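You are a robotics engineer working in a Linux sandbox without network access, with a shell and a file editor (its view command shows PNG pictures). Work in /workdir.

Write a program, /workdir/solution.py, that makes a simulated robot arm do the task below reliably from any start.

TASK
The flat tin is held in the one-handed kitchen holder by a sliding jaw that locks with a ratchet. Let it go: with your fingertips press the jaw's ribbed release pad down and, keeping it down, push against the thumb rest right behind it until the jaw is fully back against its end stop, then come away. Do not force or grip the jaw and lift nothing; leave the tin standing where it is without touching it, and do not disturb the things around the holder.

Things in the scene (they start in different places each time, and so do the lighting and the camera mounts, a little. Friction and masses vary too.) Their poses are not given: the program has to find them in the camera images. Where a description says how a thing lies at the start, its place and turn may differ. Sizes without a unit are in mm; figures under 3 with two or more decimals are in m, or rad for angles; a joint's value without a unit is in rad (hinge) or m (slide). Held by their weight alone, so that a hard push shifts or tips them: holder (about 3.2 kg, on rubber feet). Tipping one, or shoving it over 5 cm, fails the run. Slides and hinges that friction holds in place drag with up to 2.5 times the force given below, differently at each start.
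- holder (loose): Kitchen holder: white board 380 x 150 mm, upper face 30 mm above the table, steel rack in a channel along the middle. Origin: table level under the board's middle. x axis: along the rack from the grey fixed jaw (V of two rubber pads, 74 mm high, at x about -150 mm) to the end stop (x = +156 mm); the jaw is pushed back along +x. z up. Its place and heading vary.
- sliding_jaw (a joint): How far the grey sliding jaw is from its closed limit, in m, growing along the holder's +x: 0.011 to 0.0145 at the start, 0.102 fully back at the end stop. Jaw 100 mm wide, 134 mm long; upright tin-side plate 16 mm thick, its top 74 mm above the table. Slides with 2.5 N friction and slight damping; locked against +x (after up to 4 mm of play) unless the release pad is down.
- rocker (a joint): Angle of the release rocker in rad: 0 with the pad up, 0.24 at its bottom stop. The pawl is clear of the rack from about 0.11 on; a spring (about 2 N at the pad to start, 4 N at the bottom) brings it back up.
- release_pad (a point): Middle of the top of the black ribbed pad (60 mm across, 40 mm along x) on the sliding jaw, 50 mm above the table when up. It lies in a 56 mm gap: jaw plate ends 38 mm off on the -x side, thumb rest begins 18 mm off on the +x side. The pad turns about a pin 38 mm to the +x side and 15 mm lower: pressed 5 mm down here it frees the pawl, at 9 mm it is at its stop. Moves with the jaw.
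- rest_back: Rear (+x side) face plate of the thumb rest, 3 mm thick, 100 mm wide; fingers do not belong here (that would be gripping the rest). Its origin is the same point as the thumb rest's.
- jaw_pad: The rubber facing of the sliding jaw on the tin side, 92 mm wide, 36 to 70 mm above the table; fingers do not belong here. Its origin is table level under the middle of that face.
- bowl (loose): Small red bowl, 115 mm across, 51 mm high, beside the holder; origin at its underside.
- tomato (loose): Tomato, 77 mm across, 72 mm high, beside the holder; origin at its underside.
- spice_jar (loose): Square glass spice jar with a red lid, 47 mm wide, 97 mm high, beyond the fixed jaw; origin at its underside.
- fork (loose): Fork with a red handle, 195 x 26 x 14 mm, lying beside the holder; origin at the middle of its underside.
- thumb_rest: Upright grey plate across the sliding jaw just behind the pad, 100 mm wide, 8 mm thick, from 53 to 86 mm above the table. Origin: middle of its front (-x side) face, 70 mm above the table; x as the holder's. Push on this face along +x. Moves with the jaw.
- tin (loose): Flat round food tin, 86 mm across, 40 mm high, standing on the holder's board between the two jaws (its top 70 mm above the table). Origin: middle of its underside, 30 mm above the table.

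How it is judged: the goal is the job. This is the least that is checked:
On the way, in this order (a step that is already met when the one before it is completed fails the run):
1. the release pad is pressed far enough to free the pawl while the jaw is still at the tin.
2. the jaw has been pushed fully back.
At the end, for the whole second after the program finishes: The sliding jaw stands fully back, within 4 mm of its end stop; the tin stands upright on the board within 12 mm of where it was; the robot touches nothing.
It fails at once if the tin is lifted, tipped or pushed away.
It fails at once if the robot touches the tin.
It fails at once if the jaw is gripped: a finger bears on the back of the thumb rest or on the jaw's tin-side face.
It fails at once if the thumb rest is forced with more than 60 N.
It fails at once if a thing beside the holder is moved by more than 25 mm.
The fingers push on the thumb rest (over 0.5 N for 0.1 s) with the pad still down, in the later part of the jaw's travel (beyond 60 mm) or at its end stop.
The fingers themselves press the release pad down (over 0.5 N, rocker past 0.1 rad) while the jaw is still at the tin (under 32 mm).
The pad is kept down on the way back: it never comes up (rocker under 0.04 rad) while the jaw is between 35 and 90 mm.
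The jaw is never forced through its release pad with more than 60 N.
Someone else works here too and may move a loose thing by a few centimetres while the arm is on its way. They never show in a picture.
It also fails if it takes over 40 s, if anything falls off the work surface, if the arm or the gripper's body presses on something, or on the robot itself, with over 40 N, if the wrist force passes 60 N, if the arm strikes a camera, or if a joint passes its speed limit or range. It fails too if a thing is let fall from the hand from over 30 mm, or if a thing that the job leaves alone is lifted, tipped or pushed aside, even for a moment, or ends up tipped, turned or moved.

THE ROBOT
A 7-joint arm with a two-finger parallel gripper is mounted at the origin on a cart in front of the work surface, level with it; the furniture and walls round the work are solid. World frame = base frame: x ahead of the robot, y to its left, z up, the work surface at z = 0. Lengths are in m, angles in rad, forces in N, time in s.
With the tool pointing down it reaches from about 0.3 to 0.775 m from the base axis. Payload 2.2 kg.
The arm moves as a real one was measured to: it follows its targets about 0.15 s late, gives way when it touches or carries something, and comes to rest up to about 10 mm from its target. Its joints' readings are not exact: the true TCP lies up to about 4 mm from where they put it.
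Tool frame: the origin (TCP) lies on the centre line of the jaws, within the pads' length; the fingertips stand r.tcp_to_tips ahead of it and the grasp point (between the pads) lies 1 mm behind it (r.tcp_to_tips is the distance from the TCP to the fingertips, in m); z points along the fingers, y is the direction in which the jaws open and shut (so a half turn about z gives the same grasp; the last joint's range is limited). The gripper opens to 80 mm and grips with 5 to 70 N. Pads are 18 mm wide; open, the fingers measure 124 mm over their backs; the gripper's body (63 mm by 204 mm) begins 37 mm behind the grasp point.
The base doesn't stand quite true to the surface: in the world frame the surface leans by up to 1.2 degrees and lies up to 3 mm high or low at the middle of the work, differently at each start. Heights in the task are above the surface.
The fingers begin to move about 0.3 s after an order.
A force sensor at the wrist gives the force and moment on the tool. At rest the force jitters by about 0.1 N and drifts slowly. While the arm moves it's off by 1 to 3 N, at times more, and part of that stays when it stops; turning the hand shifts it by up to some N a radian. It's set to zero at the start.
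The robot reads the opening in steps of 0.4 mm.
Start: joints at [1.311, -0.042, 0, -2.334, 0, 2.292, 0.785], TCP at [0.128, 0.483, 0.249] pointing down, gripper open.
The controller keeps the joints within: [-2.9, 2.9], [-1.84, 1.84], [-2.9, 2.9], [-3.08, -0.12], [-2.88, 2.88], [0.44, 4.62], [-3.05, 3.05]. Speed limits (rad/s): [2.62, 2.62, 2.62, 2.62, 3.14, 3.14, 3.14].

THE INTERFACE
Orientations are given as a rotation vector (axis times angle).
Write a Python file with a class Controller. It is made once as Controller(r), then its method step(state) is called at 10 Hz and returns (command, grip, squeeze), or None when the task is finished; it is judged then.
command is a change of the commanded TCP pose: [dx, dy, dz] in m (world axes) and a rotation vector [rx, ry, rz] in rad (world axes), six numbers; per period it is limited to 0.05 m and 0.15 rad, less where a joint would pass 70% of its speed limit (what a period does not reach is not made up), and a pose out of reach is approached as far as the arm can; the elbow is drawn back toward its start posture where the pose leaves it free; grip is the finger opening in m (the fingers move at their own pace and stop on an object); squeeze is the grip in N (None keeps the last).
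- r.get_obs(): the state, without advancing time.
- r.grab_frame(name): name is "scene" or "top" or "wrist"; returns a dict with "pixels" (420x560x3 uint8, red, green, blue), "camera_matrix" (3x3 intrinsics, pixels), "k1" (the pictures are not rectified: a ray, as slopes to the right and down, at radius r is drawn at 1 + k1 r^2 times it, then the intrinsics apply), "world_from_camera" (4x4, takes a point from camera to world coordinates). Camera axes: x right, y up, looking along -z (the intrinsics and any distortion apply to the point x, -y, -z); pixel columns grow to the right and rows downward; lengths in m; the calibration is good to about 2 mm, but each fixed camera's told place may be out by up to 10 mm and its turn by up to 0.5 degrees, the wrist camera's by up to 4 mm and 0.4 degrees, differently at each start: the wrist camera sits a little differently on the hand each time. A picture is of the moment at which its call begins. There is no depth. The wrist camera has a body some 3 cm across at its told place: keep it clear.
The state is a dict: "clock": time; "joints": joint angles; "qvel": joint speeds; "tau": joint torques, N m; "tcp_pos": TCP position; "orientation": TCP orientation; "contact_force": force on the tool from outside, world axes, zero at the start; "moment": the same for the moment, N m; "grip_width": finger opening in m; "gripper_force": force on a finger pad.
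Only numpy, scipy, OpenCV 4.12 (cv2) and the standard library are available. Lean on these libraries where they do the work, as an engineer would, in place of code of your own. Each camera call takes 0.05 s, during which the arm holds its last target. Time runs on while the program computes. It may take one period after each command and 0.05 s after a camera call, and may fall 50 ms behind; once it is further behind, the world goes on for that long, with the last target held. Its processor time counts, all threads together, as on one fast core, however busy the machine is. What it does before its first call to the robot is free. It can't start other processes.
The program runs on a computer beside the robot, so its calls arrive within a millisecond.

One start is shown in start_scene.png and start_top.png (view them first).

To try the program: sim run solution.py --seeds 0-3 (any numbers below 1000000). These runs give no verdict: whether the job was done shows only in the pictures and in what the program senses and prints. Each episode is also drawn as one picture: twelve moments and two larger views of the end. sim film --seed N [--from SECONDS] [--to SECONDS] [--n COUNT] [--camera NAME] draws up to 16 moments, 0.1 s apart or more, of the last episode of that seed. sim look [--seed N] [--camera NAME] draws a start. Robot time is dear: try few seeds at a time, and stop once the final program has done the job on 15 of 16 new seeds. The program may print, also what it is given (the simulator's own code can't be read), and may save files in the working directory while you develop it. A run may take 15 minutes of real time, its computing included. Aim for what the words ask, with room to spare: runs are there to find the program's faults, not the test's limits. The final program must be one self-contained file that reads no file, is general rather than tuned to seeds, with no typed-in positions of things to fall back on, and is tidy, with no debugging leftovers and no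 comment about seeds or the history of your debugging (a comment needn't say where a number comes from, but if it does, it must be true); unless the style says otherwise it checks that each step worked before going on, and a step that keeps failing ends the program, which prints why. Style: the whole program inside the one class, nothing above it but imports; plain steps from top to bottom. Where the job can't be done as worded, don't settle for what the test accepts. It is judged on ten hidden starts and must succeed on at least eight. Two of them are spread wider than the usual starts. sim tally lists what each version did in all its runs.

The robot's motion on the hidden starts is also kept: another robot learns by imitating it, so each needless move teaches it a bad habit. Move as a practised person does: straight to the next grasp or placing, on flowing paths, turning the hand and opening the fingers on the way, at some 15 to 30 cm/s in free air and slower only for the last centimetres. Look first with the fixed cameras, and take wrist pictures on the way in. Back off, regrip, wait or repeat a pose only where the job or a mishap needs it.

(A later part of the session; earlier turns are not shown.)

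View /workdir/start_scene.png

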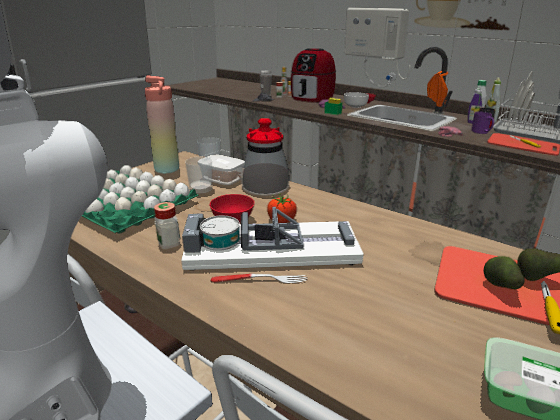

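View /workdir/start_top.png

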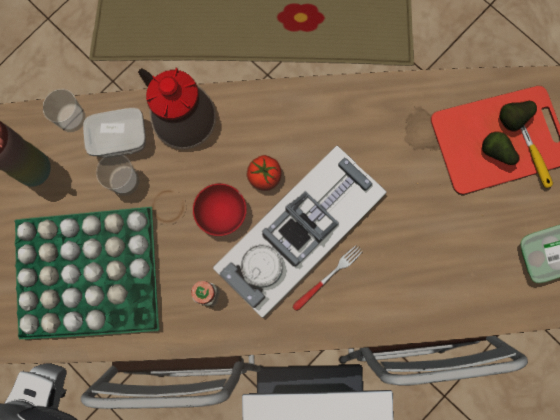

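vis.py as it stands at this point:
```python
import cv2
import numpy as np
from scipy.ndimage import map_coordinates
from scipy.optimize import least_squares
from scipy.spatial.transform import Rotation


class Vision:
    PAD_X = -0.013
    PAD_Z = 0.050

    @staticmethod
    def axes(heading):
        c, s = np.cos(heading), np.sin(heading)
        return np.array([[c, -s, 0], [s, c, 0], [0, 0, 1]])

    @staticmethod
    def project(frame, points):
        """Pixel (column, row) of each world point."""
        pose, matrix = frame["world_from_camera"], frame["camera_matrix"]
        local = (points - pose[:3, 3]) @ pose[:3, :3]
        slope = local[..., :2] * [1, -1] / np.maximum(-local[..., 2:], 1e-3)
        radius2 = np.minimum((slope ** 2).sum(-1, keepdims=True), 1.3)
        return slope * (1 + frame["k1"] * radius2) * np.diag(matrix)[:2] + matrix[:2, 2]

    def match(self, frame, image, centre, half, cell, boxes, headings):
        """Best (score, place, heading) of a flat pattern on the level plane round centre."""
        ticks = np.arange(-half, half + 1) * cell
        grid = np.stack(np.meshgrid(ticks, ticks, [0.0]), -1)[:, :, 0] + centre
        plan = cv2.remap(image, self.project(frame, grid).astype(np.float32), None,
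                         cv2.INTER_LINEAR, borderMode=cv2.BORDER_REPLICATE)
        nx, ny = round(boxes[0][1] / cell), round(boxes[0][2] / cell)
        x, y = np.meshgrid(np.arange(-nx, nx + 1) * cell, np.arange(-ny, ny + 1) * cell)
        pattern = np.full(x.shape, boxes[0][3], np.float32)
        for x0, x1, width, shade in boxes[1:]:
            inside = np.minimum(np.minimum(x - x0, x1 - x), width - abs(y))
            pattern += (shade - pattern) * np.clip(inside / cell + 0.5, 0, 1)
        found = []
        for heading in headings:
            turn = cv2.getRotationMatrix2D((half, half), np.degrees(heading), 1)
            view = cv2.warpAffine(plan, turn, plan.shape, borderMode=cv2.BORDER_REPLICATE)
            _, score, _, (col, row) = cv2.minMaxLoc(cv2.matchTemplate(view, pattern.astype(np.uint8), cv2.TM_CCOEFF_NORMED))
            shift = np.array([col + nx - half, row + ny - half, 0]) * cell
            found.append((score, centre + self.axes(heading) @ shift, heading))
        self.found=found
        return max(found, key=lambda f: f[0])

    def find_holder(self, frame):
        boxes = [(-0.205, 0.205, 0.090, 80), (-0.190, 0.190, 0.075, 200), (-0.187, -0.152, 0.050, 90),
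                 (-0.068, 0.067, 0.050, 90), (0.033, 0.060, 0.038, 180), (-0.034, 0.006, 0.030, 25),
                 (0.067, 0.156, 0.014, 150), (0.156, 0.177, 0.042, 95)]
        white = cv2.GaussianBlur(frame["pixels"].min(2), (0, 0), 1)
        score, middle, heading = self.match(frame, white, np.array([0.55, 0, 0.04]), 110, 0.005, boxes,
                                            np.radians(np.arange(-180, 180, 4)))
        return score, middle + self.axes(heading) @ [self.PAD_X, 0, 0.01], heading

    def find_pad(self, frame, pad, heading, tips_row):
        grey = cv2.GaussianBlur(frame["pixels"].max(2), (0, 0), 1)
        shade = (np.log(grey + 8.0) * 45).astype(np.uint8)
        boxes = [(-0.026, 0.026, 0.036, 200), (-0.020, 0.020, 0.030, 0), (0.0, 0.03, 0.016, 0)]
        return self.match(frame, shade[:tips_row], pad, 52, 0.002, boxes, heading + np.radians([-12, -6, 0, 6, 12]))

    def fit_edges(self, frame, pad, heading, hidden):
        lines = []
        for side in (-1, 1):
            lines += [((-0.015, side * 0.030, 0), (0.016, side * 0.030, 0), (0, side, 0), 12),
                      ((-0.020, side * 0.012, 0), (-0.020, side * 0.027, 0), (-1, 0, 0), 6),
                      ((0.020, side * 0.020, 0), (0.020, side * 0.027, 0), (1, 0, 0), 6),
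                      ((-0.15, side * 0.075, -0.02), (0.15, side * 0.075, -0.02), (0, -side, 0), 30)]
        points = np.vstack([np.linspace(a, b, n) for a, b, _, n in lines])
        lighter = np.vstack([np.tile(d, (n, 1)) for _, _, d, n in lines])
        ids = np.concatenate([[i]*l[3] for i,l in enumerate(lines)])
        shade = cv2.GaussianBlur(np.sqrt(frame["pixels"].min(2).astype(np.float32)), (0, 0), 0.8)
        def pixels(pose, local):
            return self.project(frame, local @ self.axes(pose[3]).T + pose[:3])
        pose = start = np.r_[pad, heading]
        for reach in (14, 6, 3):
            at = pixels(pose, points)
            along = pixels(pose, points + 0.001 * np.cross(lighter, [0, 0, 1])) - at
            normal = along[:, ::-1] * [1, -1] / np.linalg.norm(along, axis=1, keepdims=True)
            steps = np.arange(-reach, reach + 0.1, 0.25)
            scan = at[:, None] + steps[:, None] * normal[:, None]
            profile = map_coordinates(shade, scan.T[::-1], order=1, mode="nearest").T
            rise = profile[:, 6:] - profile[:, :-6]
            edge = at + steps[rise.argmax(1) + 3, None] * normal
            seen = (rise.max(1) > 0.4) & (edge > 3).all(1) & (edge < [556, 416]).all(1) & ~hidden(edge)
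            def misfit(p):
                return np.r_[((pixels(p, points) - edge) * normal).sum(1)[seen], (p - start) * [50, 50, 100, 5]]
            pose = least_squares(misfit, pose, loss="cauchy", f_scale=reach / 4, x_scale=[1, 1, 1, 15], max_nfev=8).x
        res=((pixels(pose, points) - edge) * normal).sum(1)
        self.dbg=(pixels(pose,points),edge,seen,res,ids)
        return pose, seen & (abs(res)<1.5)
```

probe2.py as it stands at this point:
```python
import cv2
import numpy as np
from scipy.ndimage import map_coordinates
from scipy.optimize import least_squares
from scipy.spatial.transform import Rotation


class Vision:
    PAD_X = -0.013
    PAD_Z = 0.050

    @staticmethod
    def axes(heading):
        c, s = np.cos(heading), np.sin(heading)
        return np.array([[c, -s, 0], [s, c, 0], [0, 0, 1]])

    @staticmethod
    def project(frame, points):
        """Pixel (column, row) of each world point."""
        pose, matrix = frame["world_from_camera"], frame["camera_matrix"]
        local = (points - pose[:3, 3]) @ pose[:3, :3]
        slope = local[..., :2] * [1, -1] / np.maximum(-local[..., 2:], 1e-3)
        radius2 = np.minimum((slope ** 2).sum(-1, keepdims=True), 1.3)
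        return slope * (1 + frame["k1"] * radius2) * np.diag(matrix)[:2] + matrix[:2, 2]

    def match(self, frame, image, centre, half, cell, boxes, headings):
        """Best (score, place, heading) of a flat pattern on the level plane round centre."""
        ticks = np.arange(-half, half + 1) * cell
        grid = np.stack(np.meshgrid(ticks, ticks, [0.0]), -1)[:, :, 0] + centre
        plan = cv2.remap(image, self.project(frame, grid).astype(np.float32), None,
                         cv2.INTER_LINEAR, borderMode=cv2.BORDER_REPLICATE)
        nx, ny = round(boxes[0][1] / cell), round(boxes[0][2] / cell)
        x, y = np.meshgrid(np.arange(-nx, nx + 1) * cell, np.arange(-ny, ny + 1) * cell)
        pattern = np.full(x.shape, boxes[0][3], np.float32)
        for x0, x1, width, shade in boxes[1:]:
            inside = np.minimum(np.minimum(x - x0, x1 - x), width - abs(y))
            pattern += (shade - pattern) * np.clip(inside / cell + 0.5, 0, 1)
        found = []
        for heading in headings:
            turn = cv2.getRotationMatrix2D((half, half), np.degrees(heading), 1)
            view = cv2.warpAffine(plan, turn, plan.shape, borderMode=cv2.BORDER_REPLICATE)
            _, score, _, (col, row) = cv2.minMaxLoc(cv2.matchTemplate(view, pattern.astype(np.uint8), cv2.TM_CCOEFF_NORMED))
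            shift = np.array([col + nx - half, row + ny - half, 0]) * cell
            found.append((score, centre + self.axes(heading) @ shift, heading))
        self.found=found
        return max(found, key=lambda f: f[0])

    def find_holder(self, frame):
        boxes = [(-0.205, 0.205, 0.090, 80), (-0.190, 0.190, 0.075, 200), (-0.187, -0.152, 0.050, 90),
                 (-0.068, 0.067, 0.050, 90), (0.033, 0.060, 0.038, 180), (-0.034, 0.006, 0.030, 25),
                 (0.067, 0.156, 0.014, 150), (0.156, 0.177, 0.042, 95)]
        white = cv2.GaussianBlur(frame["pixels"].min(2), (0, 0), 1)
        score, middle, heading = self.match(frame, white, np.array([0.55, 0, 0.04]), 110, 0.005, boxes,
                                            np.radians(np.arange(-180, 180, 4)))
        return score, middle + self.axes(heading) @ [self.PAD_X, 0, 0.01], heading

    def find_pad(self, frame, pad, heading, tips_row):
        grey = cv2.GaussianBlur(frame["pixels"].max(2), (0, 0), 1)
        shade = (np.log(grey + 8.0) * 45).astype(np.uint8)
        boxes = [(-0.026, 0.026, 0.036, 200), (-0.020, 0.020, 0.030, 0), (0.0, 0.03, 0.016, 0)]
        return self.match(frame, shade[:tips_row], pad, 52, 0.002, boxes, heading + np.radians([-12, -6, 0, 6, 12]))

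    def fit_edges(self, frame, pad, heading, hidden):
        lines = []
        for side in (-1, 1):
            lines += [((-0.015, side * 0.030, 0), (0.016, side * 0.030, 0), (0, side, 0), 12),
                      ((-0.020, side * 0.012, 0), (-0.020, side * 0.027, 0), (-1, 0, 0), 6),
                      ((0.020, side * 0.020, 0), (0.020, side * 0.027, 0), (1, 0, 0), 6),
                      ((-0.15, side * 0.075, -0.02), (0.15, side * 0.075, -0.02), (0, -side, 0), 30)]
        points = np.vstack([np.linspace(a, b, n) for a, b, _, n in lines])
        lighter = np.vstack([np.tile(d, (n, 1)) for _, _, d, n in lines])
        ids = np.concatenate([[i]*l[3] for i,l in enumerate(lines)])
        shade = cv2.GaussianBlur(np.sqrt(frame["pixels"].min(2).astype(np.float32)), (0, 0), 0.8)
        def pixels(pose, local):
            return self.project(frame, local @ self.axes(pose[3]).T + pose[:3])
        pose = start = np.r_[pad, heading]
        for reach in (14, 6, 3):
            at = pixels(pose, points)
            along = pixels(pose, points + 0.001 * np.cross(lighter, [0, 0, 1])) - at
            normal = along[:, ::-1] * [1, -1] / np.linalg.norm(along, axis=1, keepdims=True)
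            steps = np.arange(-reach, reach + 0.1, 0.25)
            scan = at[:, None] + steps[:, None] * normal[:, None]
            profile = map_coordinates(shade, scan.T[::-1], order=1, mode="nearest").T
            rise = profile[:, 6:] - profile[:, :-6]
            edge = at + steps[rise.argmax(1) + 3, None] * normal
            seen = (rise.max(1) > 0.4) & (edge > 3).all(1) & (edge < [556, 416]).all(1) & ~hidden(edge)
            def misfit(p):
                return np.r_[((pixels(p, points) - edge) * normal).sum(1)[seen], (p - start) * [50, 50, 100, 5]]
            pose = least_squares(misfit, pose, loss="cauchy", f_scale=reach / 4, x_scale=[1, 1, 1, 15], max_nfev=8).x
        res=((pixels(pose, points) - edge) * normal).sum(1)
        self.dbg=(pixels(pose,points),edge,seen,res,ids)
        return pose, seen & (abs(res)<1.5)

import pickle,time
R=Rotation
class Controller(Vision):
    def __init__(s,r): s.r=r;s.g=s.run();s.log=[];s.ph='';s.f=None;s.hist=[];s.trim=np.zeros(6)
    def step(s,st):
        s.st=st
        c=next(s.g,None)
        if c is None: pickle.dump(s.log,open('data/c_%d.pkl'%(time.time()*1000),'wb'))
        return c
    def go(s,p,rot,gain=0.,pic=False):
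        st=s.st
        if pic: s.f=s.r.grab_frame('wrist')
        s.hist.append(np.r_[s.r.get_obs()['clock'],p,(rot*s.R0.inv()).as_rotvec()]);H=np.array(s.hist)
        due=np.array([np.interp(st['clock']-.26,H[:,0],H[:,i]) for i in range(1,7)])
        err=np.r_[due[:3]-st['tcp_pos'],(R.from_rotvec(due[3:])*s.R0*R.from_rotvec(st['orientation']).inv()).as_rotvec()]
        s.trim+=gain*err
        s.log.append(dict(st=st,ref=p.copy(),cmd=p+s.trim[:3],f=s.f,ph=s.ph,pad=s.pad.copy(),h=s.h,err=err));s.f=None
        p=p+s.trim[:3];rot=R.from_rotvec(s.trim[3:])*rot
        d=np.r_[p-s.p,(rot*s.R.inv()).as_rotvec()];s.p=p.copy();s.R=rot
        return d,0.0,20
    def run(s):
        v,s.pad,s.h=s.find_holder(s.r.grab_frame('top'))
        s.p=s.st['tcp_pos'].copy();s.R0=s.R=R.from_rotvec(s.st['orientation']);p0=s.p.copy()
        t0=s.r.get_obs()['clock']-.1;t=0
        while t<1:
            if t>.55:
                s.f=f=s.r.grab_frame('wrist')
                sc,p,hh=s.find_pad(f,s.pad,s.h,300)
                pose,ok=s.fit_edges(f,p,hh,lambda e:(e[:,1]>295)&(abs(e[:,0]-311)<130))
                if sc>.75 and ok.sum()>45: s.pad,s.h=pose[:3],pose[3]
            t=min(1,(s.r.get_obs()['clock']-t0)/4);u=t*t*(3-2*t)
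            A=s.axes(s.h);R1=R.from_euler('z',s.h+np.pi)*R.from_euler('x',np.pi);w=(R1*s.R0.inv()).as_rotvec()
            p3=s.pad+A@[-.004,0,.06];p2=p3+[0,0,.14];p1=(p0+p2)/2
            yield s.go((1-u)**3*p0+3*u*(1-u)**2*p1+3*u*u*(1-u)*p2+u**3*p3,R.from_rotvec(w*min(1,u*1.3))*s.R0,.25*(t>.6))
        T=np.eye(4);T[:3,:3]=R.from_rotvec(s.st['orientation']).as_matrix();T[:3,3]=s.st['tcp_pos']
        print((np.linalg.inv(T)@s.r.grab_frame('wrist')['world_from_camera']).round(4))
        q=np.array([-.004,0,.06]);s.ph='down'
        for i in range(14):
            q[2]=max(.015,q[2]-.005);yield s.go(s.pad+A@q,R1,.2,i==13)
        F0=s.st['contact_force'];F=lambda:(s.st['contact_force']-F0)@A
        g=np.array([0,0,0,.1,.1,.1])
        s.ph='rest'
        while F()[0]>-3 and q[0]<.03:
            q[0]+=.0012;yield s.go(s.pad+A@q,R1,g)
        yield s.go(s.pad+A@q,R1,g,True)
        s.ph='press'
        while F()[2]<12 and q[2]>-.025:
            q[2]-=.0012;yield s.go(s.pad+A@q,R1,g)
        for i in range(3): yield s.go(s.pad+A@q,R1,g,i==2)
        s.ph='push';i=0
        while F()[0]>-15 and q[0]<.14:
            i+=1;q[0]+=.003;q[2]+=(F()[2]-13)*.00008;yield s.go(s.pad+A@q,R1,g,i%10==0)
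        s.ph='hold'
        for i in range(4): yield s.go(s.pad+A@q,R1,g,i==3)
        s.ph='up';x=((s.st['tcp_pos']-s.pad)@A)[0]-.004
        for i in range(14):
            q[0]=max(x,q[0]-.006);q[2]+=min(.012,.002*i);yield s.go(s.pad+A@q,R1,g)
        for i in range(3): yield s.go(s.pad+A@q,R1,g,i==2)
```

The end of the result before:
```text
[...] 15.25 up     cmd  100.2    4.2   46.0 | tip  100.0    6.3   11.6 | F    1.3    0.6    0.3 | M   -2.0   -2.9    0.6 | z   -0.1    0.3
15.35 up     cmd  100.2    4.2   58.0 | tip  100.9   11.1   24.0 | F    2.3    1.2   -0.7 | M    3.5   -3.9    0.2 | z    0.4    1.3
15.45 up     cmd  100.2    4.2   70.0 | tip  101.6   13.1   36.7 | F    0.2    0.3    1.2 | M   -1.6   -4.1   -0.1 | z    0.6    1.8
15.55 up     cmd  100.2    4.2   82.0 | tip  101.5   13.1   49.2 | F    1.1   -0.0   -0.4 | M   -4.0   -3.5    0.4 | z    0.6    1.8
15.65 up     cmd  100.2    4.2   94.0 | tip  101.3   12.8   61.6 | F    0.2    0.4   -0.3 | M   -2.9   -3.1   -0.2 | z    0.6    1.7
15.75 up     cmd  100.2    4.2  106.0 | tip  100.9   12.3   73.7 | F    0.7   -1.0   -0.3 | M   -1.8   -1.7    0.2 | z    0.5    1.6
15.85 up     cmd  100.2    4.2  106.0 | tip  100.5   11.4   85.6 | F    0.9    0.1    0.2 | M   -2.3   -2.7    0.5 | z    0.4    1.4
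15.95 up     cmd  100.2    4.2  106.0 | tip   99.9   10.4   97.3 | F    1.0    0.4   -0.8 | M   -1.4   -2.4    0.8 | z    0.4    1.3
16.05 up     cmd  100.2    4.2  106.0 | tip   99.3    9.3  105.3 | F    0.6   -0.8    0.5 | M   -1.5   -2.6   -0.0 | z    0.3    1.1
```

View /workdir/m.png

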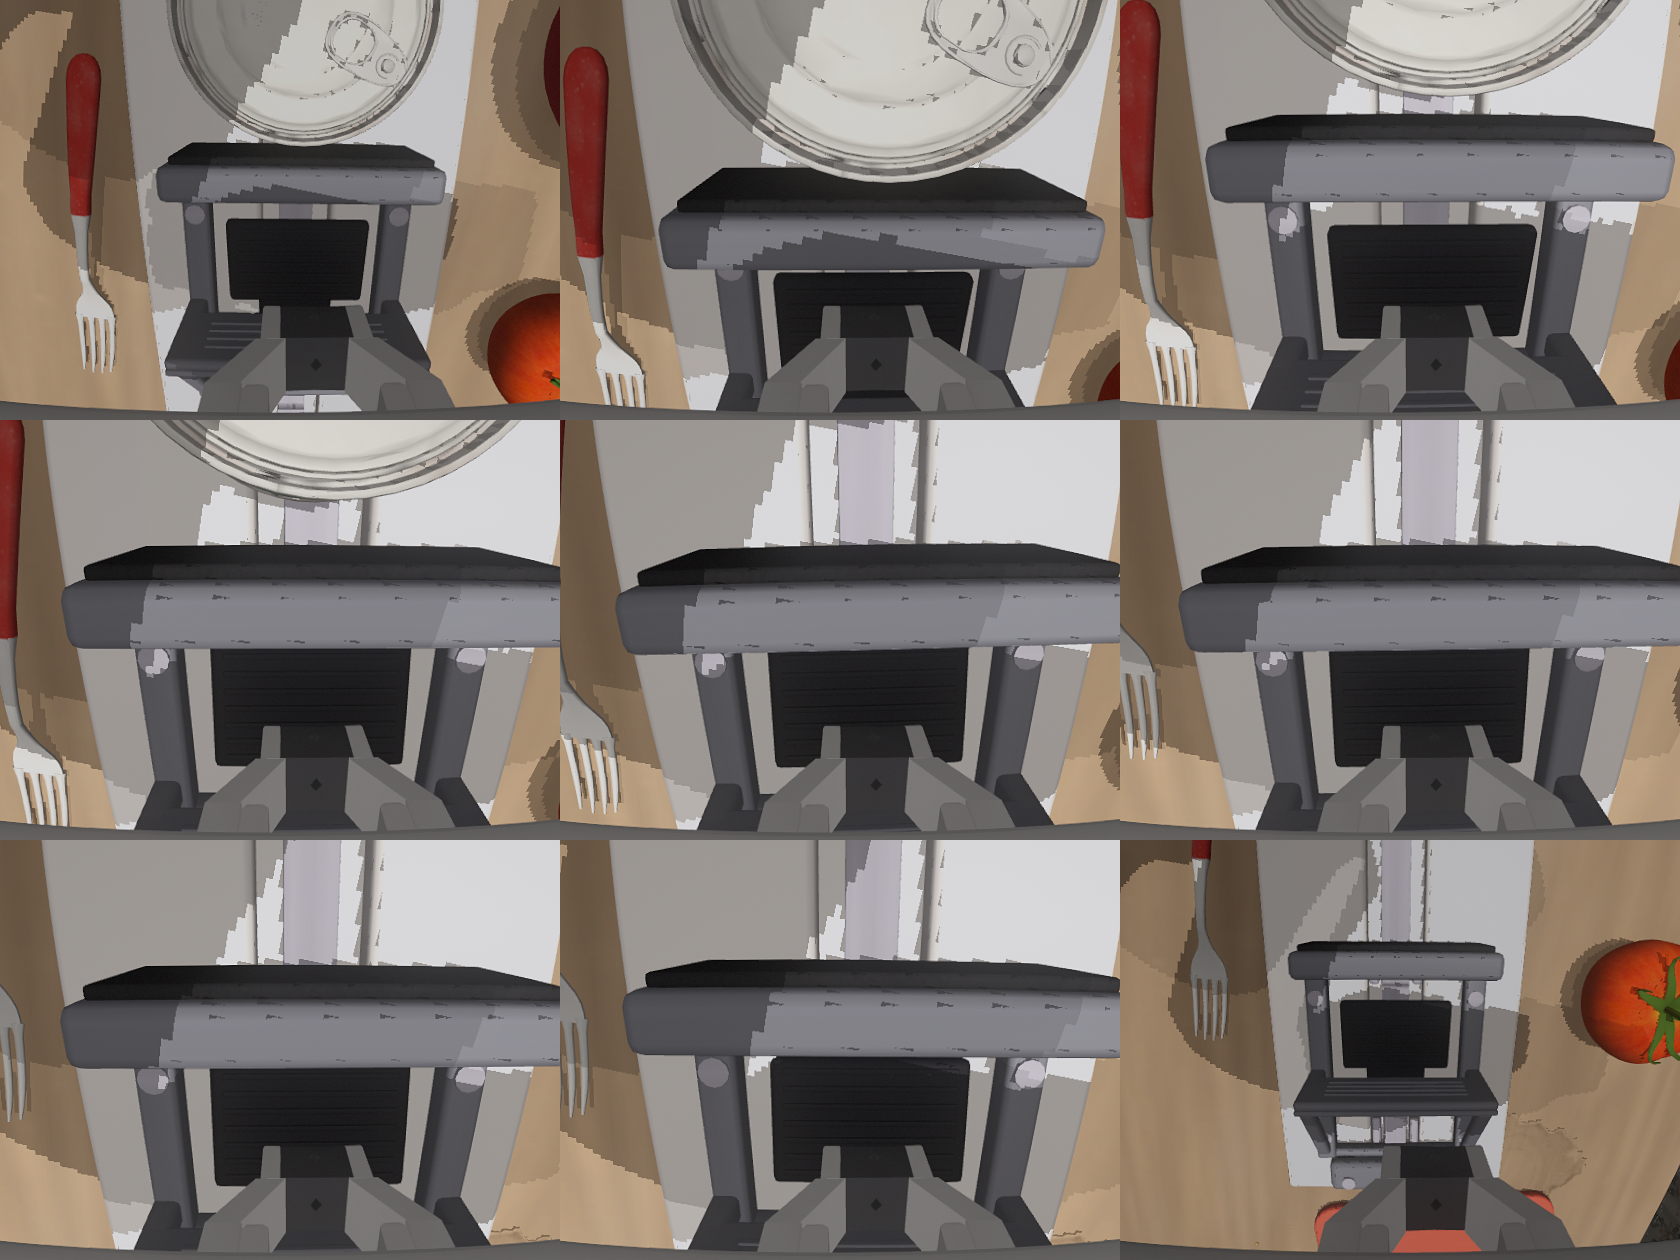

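```bash
cd /workdir; cat > t2.py <<'E'
from vis import *
import glob,pickle
np.set_printoptions(precision=2,suppress=True,linewidth=200)
V=Vision();out=[]
for fn in sorted(glob.glob('data/hover*'))+sorted(glob.glob('data/c_*')):
    L=pickle.load(open(fn,'rb'))
    if 'hover' in fn: s,pad,h=V.find_holder(L[0]['top']);L=L[1:]
    else: pad,h=L[-1]['pad'],L[-1]['h']
    D=[]
    for l in L:
        f=l['f']
        if not f or l['st']['tcp_pos'][2]>.2 or l['st']['clock']>6: continue
        if not D: s,pad,h=V.find_pad(f,pad,h,300)
        pose,ok=V.fit_edges(f,pad,h,lambda e:(e[:,1]>302)&(abs(e[:,0]-311)<130));pad,h=pose[:3],pose[3]
        a,e,seen,res,ids=V.dbg;D.append((f,e,seen&(abs(res)<3),ids))
    def back(f,e,z):
        s=cv2.undistortPoints(e[:,None],f['camera_matrix'],np.array([f['k1'],0,0,0]))[:,0]
        T=f['world_from_camera'];d=np.c_[s[:,0],-s[:,1],-np.ones(len(s))]@T[:3,:3].T
        return T[:3,3]+d*((z-T[2,3])/d[:,2])[:,None]
    def r(p):
        o=[]
        for f,e,ok,ids in D:
            k=ids%4;sd=np.where(ids<4,-1,1)
            P=(back(f,e,np.where(k==3,p[4],p[2]))-p[:3])@V.axes(p[3])
            o+=[np.choose(k,[sd*P[:,1]-p[5],P[:,0]+p[6],P[:,0]-p[6],sd*P[:,1]-p[7]-p[8]*P[:,0]])[ok]*1e3]
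        return np.concatenate(o)
    x=least_squares(r,np.r_[pose,.03,.03,.02,.075,0],loss='cauchy',f_scale=.3).x
    print('single z',pose[2]*1e3,'multi padz boardz padw padl boardw',x[[2,4,5,6,7]]*1e3, (x[:3]-pose[:3])@V.axes(h)*1e3)
    for f in (D[0][0],D[3][0]):
        im=cv2.resize((255*(f['pixels'][...,::-1]/255.)**.6).astype('u1'),None,fx=3,fy=3)
        for X,Z,c in[(.018,.003,(0,0,255)),(.018,.036,(0,0,255)),(-.038,.024,(0,0,255)),(.026,.003,(0,255,0)),(.026,.036,(0,255,0)),(-.030,.024,(0,255,0))]:
            u=V.project(f,np.array([[X,-.05,Z],[X,.05,Z]])@V.axes(x[3]).T+x[:3])*3+1
            cv2.line(im,*[tuple(q.round().astype(int)) for q in u],c,1)
        c=(V.project(f,x[:3])*3).astype(int);out.append(cv2.getRectSubPix(im,(840,640),tuple(c.astype(float))))
cv2.imwrite('m.png',np.vstack([np.hstack(out[i:i+2]) for i in (0,2,4)]))
E
python3 t2.py
```

View /workdir/m.png

```text
single z 53.064402200977625 multi padz boardz padw padl boardw [54.65 31.47 29.59 19.26 75.5 ] [-1.2  -0.32  1.58]
single z 50.45625981623011 multi padz boardz padw padl boardw [56.7  32.08 28.96 18.86 74.05] [-4.01 -0.56  6.25]
single z 49.997603435477096 multi padz boardz padw padl boardw [53.08 31.15 29.37 19.23 74.34] [-1.36  0.02  3.09]
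```

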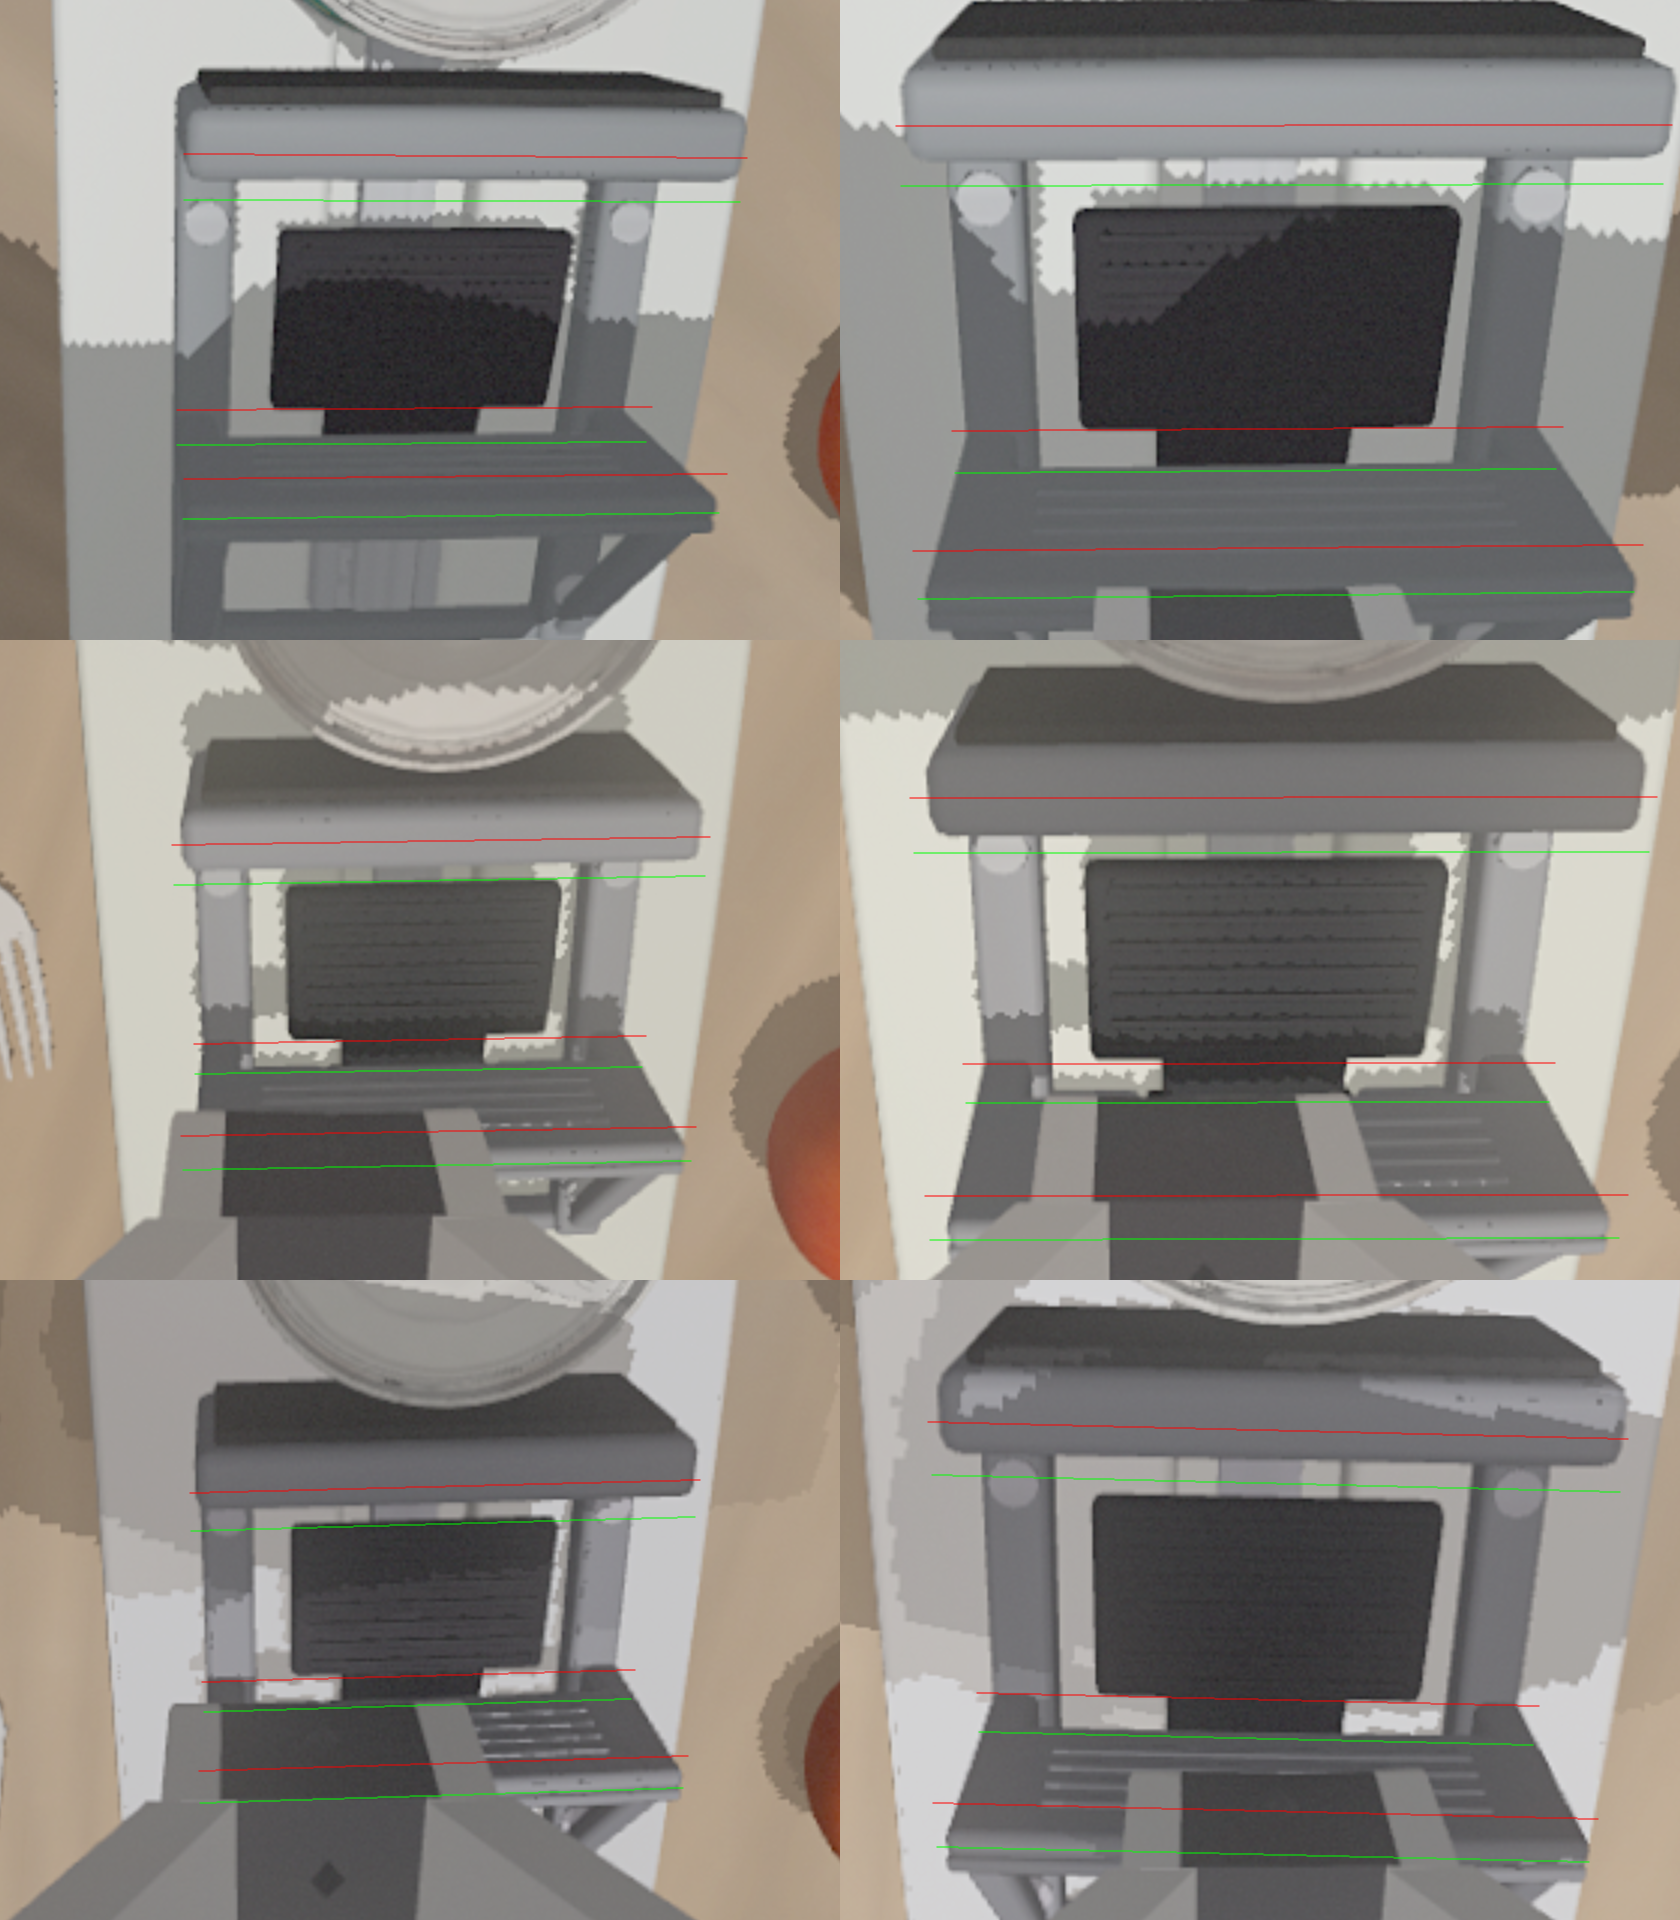

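```bash
cd /workdir; cat > solution.py <<'E'
import cv2
import numpy as np
from scipy.interpolate import BPoly
from scipy.ndimage import map_coordinates
from scipy.optimize import least_squares
from scipy.spatial.transform import Rotation


class Controller:
    """Frees the tin: presses the release pad with shut fingertips and slides the jaw back.

    Fingertip places are in the pad frame: its origin is the middle of the black pad as
    last seen before pressing, x runs along the rack toward the end stop and z is up.
    """

    PAD_HEIGHT = 0.050      # above the table
    PAD_ON_BOARD = -0.013   # from the board's middle while the jaw is at the tin
    AT_REST = 0.012         # fingertip x at which the fingers meet the thumb rest
    CLEAR = 0.052           # fingertip z that clears the thumb rest
    TRAVEL = 0.089          # of the jaw, from the tin to the end stop
    PRESS = 10.0            # N on the pad
    LEAN = 0.045            # rad that the hand leans back to land and forward to push
    LEVER = 0.21            # from the wrist sensor to the fingertips
    LAG = 0.23              # s from giving a target to the arm passing it
    FINGER_ROW = 295        # the fingers fill the wrist picture below this row

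    def __init__(self, r):
        self.r = r
        self.steps = self.job()

    def step(self, state):
        self.state = state
        return next(self.steps, None)

    # ---------------------------------------------------------------- the steps

    def job(self):
        self.begin()
        try:
            yield from self.find_holder()
            for _ in range(3):
                yield from self.fly_to_pad()
                if (yield from self.reach_thumb_rest()):
                    break
                yield from self.come_away()
            else:
                raise RuntimeError("the fingers do not get to the thumb rest")
            yield from self.press_pad(self.PRESS)
            yield from self.push_jaw_back()
            yield from self.come_away()
            yield from self.check_jaw()
        except RuntimeError as fault:
            print("Stopped:", fault)
            if self.in_gap:
                yield from self.come_away()

    def begin(self):
        self.home_turn = Rotation.from_rotvec(self.state["orientation"])
        self.sent = self.state["tcp_pos"].copy(), self.home_turn
        self.targets = [np.r_[self.state["clock"], self.tips_in_world(), 0, 0, 0]]
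        self.trim = np.zeros(6)
        self.tare = np.zeros(3)
        self.in_gap = False

    def find_holder(self):
        """Roughly place the pad from the holder's light and dark pattern in the top picture."""
        pattern = [(-0.205, 0.205, 0.090, 80),    # table
                   (-0.190, 0.190, 0.075, 200),   # board
                   (-0.187, -0.152, 0.050, 90),   # fixed jaw
                   (-0.068, 0.067, 0.050, 90),    # sliding jaw
                   (0.033, 0.060, 0.038, 180),    # its rear window
                   (-0.034, 0.006, 0.030, 25),    # release pad
                   (0.067, 0.156, 0.014, 150),    # rack
                   (0.156, 0.177, 0.042, 95)]     # end stop
        middle_of_reach = np.array([0.55, 0.0, 0.04])
        for _ in range(3):
            frame = self.r.grab_frame("top")
            whiteness = cv2.GaussianBlur(frame["pixels"].min(2), (0, 0), 1)
            score, board, self.heading = self.match(
                frame, whiteness, pattern, middle_of_reach, 110, 0.005, np.radians(np.arange(-180, 180, 4)))
            if score > 0.6:
                self.pad = board + self.axes(self.heading)[:, 0] * self.PAD_ON_BOARD
                self.pad[2] = self.PAD_HEIGHT
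                return
            yield self.hold()
        raise RuntimeError("the top camera does not show the holder")

    def fly_to_pad(self):
        """Curve down to just above the pad, turning on the way and steering by the wrist camera."""
        self.lean = -self.LEAN
        self.aim = np.array([0.0, 0.0, self.CLEAR])
        start, start_turn = self.targets[-1][1:4], self.sent[1]
        goal = self.pad + self.aim
        share, speed, seen_at, loads = 0.0, 0.0, -np.inf, []
        deadline = self.state["clock"] + 9
        while self.state["clock"] < deadline:
            period = 0.1
            if np.linalg.norm(self.tips() - self.aim) < 0.19:
                period = 0.15
                sighting = self.see_pad(self.pad)
                if sighting is not None:
                    self.pad, self.heading = sighting
                    seen_at = self.state["clock"]
            loads.append(self.load() + self.tare)

            miss = self.pad + self.aim - goal
            lined_up = np.linalg.norm(miss) < 0.003 and -0.016 < self.tips()[0] < 0.006 and abs(self.tips()[1]) < 0.012
            if share == 1 and lined_up and self.state["clock"] - seen_at < 0.35:
                self.tare = np.median(loads[-5:], axis=0)
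                return
            goal += miss * min(1, 0.1 * period / (np.linalg.norm(miss) + 1e-9))

            corner = np.r_[goal[:2], start[2]]
            path = BPoly(np.array([start, (start + corner) / 2, corner, goal])[:, None], [0, 1])
            shares = np.linspace(share, 1, 50)
            ahead = np.r_[0, np.linalg.norm(np.diff(path(shares), axis=0), axis=1).cumsum()]
            speed = min(speed + 0.6 * period, 0.28, 0.06 + 1.1 * ahead[-1])
            share = np.interp(speed * period, ahead, shares)
            turned = np.sin(min(1, share / 0.75) * np.pi / 2)
            swing = (self.hand_turn() * start_turn.inv()).as_rotvec()
            gain = 0.2 if ahead[-1] < 0.12 else 0.0
            yield self.send(path(share), Rotation.from_rotvec(turned * swing) * start_turn, gain, 0.1 * (turned == 1))
        raise RuntimeError("the wrist camera does not show the release pad under the fingers")

    def reach_thumb_rest(self):
        """Sink into the gap and ease forward, just above the pad, until the rest is felt."""
        self.in_gap = True
        while self.aim[0] < self.AT_REST + 0.025:
            tips, load = self.tips(), self.load()
            if load[2] > 6 and tips[2] > 0.016:
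                return False
            if -load[0] > 1.7 and tips[0] > self.AT_REST - 0.008:
                self.jaw_start = tips[0]
                self.aim[0] = tips[0] + 0.004
                return True
            self.aim[2] -= min(0.0065, 0.35 * (self.aim[2] - 0.007))
            if self.aim[2] < 0.034:
                self.aim[0] += 0.0025
            yield self.move(0.15 if self.aim[0] < self.AT_REST else 0.0)
        return False

    def press_pad(self, force):
        """Press until the pad carries the force and sinks no further."""
        height = np.inf
        for _ in range(40):
            tips, load = self.tips(), self.load()
            if load[2] > 0.8 * force and height - tips[2] < 0.001 and tips[2] < 0.002:
                return
            height = tips[2]
            self.aim[1] += 0.0002 * load[1]
            self.aim[2] -= np.clip(0.0004 * (1.2 * force - load[2]), -0.002, 0.003)
            yield self.move()
        raise RuntimeError("the release pad does not go down")

    def push_jaw_back(self):
        """Push the thumb rest to the end stop with the pad held down.

        The sinking pad draws the fingertips away from the rest, so the hand rolls forward
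        about them until the fingers bear on it again.
        """
        force, stride, before, drags = self.PRESS, 0.0, -np.inf, []
        for _ in range(80):
            load, travelled = self.load(), self.tips()[0] - self.jaw_start
            push, stalled, before = -load[0], travelled - before < 0.001, travelled
            if not stalled:
                drags.append(push)
            if stalled and travelled > self.TRAVEL - 0.008 and push > np.median(drags) + 3:
                return
            if push > 15:
                if force > self.PRESS:
                    raise RuntimeError(f"the jaw sticks after {travelled * 1000:.0f} mm")
                force, stride = 1.6 * self.PRESS, 0.0
                self.aim[0] = self.tips()[0]
                yield from self.press_pad(force)
                continue
            left = self.jaw_start + self.TRAVEL + 0.005 - self.aim[0]
            stride = min(stride + 0.0015, 0.008, max(0.0025, 0.3 * left))
            self.aim += [stride, 0.0002 * load[1], 0.0001 * (load[2] - force)]
            self.lean += 0.3 * (self.LEAN - self.lean)
            yield self.move()
        raise RuntimeError("the jaw does not reach its end stop")

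    def come_away(self):
        """Let the pad up with a light touch kept on the rest, so the jaw stays put, and rise."""
        ahead = self.tips()[0]
        top, stride = 2 * self.CLEAR, 0.002
        for _ in range(30):
            height = self.tips()[2]
            if height > top - 0.008:
                break
            stride = min(stride + 0.003, 0.018, 0.5 * (top - self.aim[2]))
            self.aim[0] += 0.6 * (ahead + (0.003 if self.aim[2] < 0.004 else -0.005) - self.aim[0])
            self.aim[2] += stride
            self.lean *= 0.6
            yield self.move()
        self.in_gap = False

    def check_jaw(self):
        """Confirm in the wrist picture that the pad has moved by the jaw's whole travel."""
        along = self.axes(self.heading)[:, 0]
        for _ in range(3):
            sighting = self.see_pad(self.pad + self.TRAVEL * along)
            if sighting is not None:
                travelled = (sighting[0] - self.pad) @ along
                if travelled < self.TRAVEL - 0.005:
                    raise RuntimeError(f"the jaw stands only {travelled * 1000:.0f} mm back")
                print(f"Done: the jaw stands {travelled * 1000:.1f} mm back.")
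                return
            yield self.hold()
        raise RuntimeError("the end stop was felt, but the wrist camera does not show the jaw")

    # ---------------------------------------------------------------- the arm

    @staticmethod
    def axes(heading):
        c, s = np.cos(heading), np.sin(heading)
        return np.array([[c, -s, 0], [s, c, 0], [0, 0, 1]])

    def tips_in_world(self):
        turn = Rotation.from_rotvec(self.state["orientation"])
        return self.state["tcp_pos"] + turn.apply([0, 0, self.r.tcp_to_tips])

    def tips(self):
        return (self.tips_in_world() - self.pad) @ self.axes(self.heading)

    def load(self):
        """Force on the fingertips in the pad frame; its level part comes from the quieter moment."""
        moment = self.state["moment"] @ self.axes(self.heading)
        return np.array([-moment[1] / self.LEVER, moment[0] / self.LEVER, self.state["contact_force"][2]]) - self.tare

    def hand_turn(self):
        """Pointing down, the fingers side by side across the pad, the camera on the tin's side."""
        return Rotation.from_euler("ZY", [self.heading, np.pi + self.lean])

    def hold(self):
        return np.zeros(6), 0.0, 20.0

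    def move(self, place_gain=0.0):
        return self.send(self.pad + self.axes(self.heading) @ self.aim, self.hand_turn(), place_gain, 0.1)

    def send(self, tips, turn, place_gain, turn_gain):
        """Command for a fingertip pose in the world, trimmed for the arm's standing error."""
        now, past = self.state["clock"], np.array(self.targets[-8:])
        due = np.array([np.interp(now - self.LAG, past[:, 0], column) for column in past.T[1:]])
        actual = Rotation.from_rotvec(self.state["orientation"])
        self.trim[:3] += place_gain * (due[:3] - self.tips_in_world())
        self.trim[3:] += turn_gain * (Rotation.from_rotvec(due[3:]) * self.home_turn * actual.inv()).as_rotvec()
        limit = np.repeat([0.015, 0.04], 3)
        self.trim = np.clip(self.trim, -limit, limit)
        self.targets.append(np.r_[self.r.get_obs()["clock"], tips, (turn * self.home_turn.inv()).as_rotvec()])

        place = tips - turn.apply([0, 0, self.r.tcp_to_tips]) + self.trim[:3]
        turn = Rotation.from_rotvec(self.trim[3:]) * turn
        change = np.r_[place - self.sent[0], (turn * self.sent[1].inv()).as_rotvec()]
        change /= max(1, np.linalg.norm(change[:3]) / 0.049, np.linalg.norm(change[3:]) / 0.14)
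        self.sent = self.sent[0] + change[:3], Rotation.from_rotvec(change[3:]) * self.sent[1]
        return change, 0.0, 20.0

    # ---------------------------------------------------------------- the cameras

    @staticmethod
    def project(frame, points):
        """Pixel (column, row) of each world point."""
        pose, matrix = frame["world_from_camera"], frame["camera_matrix"]
        local = (points - pose[:3, 3]) @ pose[:3, :3]
        slope = local[..., :2] * [1, -1] / np.maximum(-local[..., 2:], 1e-3)
        radius2 = np.minimum((slope ** 2).sum(-1, keepdims=True), 1.3)
        return slope * (1 + frame["k1"] * radius2) * np.diag(matrix)[:2] + matrix[:2, 2]

    def match(self, frame, image, boxes, centre, cells, cell, headings):
        """Best (score, place, heading) of a flat pattern on the level plane round centre.

        Each box is (x from, x to, half width, shade); the first is the background.
        """
        ticks = np.arange(-cells, cells + 1) * cell
        grid = np.stack(np.meshgrid(ticks, ticks, [0.0]), -1)[:, :, 0] + centre
        plan = cv2.remap(image, self.project(frame, grid).astype(np.float32), None,
                         cv2.INTER_LINEAR, borderMode=cv2.BORDER_REPLICATE)
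        nx, ny = round(boxes[0][1] / cell), round(boxes[0][2] / cell)
        x, y = np.meshgrid(np.arange(-nx, nx + 1) * cell, np.arange(-ny, ny + 1) * cell)
        pattern = np.full(x.shape, float(boxes[0][3]))
        for x0, x1, half_width, shade in boxes[1:]:
            inside = np.minimum(np.minimum(x - x0, x1 - x), half_width - abs(y))
            pattern += (shade - pattern) * np.clip(inside / cell + 0.5, 0, 1)
        found = []
        for heading in headings:
            turn = cv2.getRotationMatrix2D((cells, cells), np.degrees(heading), 1)
            view = cv2.warpAffine(plan, turn, plan.shape, borderMode=cv2.BORDER_REPLICATE)
            scores = cv2.matchTemplate(view, pattern.astype(np.uint8), cv2.TM_CCOEFF_NORMED)
            _, score, _, (column, row) = cv2.minMaxLoc(scores)
            shift = np.array([column + nx - cells, row + ny - cells, 0]) * cell
            found.append((score, centre + self.axes(heading) @ shift, heading))
        return max(found, key=lambda candidate: candidate[0])

    def see_pad(self, guess):
        """The pad's (place, heading) from a wrist picture, or None if it is not clearly seen."""
        frame = self.r.grab_frame("wrist")
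        brightness = cv2.GaussianBlur(frame["pixels"][:self.FINGER_ROW].max(2), (0, 0), 1)
        shade = (45 * np.log(brightness + 8.0)).astype(np.uint8)
        pattern = [(-0.026, 0.026, 0.036, 200), (-0.020, 0.020, 0.030, 0), (0.0, 0.030, 0.016, 0)]
        score, place, heading = self.match(frame, shade, pattern, guess, 52, 0.002,
                                           self.heading + np.radians(np.arange(-15, 16, 5)))
        return self.fit_edges(frame, place, heading) if score > 0.65 else None

    def fit_edges(self, frame, place, heading):
        """Refine the pad's pose on its outline and the board's long edges; None if they do not fit."""
        edges = []  # sample points, direction of the lighter side
        for side in (-1, 1):
            edges += [(np.linspace((-0.015, side * 0.030, 0.002), (0.015, side * 0.030, -0.002), 12), (0, side, 0)),
                      (np.linspace((-0.020, side * 0.008, 0.0025), (-0.020, side * 0.027, 0.0025), 10), (-1, 0, 0)),
                      (np.linspace((-0.120, side * 0.075, -0.020), (0.090, side * 0.075, -0.020), 30), (0, -side, 0))]
        points = np.vstack([samples for samples, _ in edges])
        owner = np.repeat(np.arange(len(edges)), [len(samples) for samples, _ in edges])
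        tangents = np.cross([lighter for _, lighter in edges], [0, 0, 1])[owner]
        shade = cv2.GaussianBlur(np.sqrt(frame["pixels"].min(2).astype(np.float32)), (0, 0), 0.8)

        def pixels(pose, local):
            return self.project(frame, local @ self.axes(pose[3]).T + pose[:3])

        def misses(pose):
            return ((pixels(pose, points) - found) * normal).sum(1)

        pose = first = np.r_[place, heading]
        for reach in (14, 6, 3):
            expected = pixels(pose, points)
            along = pixels(pose, points + 0.001 * tangents) - expected
            normal = along[:, ::-1] * [1, -1] / np.linalg.norm(along, axis=1, keepdims=True)
            offsets = np.arange(-reach, reach + 0.1, 0.25)
            scans = expected[:, None] + offsets[:, None] * normal[:, None]
            profiles = map_coordinates(shade, scans.T[::-1], order=1, mode="nearest").T
            rises = profiles[:, 6:] - profiles[:, :-6]
            found = expected + offsets[rises.argmax(1) + 3, None] * normal
            in_view = ((found > 3) & (found < [shade.shape[1] - 4, self.FINGER_ROW])).all(1)
            seen = in_view & (rises.max(1) > 0.3)
            pose = least_squares(lambda p: np.r_[misses(p)[seen], (p - first) * [50, 50, 100, 5]], pose,
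                                 loss="cauchy", f_scale=reach / 4, x_scale=[1, 1, 1, 15], max_nfev=8).x
        hits = np.bincount(owner[seen & (abs(misses(pose)) < 1.5)], minlength=len(edges))
        if hits.min() < 3 or hits.sum() < 45 or abs(pose[2] - self.PAD_HEIGHT) > 0.02:
            return None
        return pose[:3], pose[3]
E
cat > devtail.py <<'E'

import pickle, time, sys
Base=Controller
class Controller(Base):
    def __init__(s,r):
        s.log=[];s.f=None;s.sight=None
        class W:
            tcp_to_tips=r.tcp_to_tips
            def get_obs(_): return r.get_obs()
            def grab_frame(_,n):
                s.f=r.grab_frame(n);return s.f
        super().__init__(W())
    def see_pad(s,g):
        s.sight=super().see_pad(g);return s.sight
    def step(s,st):
        c=super().step(st)
        g=s.steps.gi_yieldfrom
        s.log.append(dict(st=st,cmd=s.sent[0].copy(),f=s.f,sight=s.sight,ph=g.__name__ if g else 'end',pad=s.pad.copy(),h=s.heading,load=s.load(),trim=s.trim.copy()));s.f=None;s.sight=None
        if c is None: pickle.dump(s.log,open('data/c_%d.pkl'%(time.time()*1000),'wb'))
        return c
E
cat > t3.py <<'E'
from solution import *
import glob,pickle,time
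np.set_printoptions(precision=1,suppress=True,linewidth=200)
class Rb:
    def grab_frame(s,n): return s.f
for fn in sorted(glob.glob('data/hover*'))+sorted(glob.glob('data/c_*'))[:1]:
    r=Rb();C=Controller(r);L=pickle.load(open(fn,'rb'))
    if 'hover' in fn: r.f=L[0]['top'];list(C.find_holder());L=L[1:]
    else: C.pad,C.heading=L[0]['pad'],L[0]['h']
    for l in L:
        if not l['f'] or 5<l['st']['clock']<16: continue
        r.f=l['f'];s=C.see_pad(C.pad+(l['st']['clock']>15)*.089*C.axes(C.heading)[:,0])
        print(round(l['st']['tcp_pos'][2],3),s and (s[0]*1e3,np.degrees(s[1]).round(2)))
        if s: C.pad,C.heading=s
C.lean=.1;C.heading=0;print(C.hand_turn().as_matrix())
E
python3 t3.py
```

```text
0.245 None
0.247 None
0.242 None
0.233 None
0.22 (array([619.2, -48.5,  51.7]), np.float64(-136.94))
0.205 (array([619.1, -49.3,  50.9]), np.float64(-136.56))
0.187 (array([619. , -49.1,  52.2]), np.float64(-136.31))
0.168 (array([618.8, -49.3,  52.6]), np.float64(-136.23))
0.15 (array([619. , -49.4,  53. ]), np.float64(-136.16))
0.134 (array([619.2, -49.5,  53.1]), np.float64(-136.11))
0.123 (array([619.4, -49.5,  53.3]), np.float64(-136.03))
0.116 (array([619.5, -49.5,  53.3]), np.float64(-136.07))
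0.245 None
0.244 None
0.24 None
0.231 None
0.219 None
0.204 (array([544.3, 103.6,  48.7]), np.float64(-63.87))
0.187 (array([544.4, 103.4,  49.3]), np.float64(-63.81))
0.168 (array([544.4, 103.4,  49.8]), np.float64(-63.71))
0.15 (array([544.4, 103.5,  50.2]), np.float64(-63.7))
0.134 (array([544.4, 103.6,  50.5]), np.float64(-63.7))
0.123 (array([544.4, 103.6,  50.5]), np.float64(-63.7))
0.117 (array([544.3, 103.7,  50.6]), np.float64(-63.68))
0.231 None
0.223 None
0.215 None
0.204 (array([587.4, -66.1,  47.8]), np.float64(-78.33))
0.192 (array([587.1, -66.3,  48.1]), np.float64(-78.31))
0.174 (array([587. , -66.6,  48.7]), np.float64(-78.29))
0.158 (array([586.9, -66.5,  49.1]), np.float64(-78.27))
0.144 (array([586.8, -66.7,  49.2]), np.float64(-78.27))
0.134 (array([586.7, -66.7,  49.3]), np.float64(-78.25))
0.124 (array([586.7, -66.7,  49.5]), np.float64(-78.27))
0.117 (array([586.8, -66.7,  49.5]), np.float64(-78.24))
0.112 (array([586.8, -66.6,  49.6]), np.float64(-78.18))
0.163 (array([ 603.2, -154.7,   49.4]), np.float64(-78.41))
[[-1.   0.  -0.1]
 [ 0.   1.   0. ]
 [ 0.1  0.  -1. ]]
```

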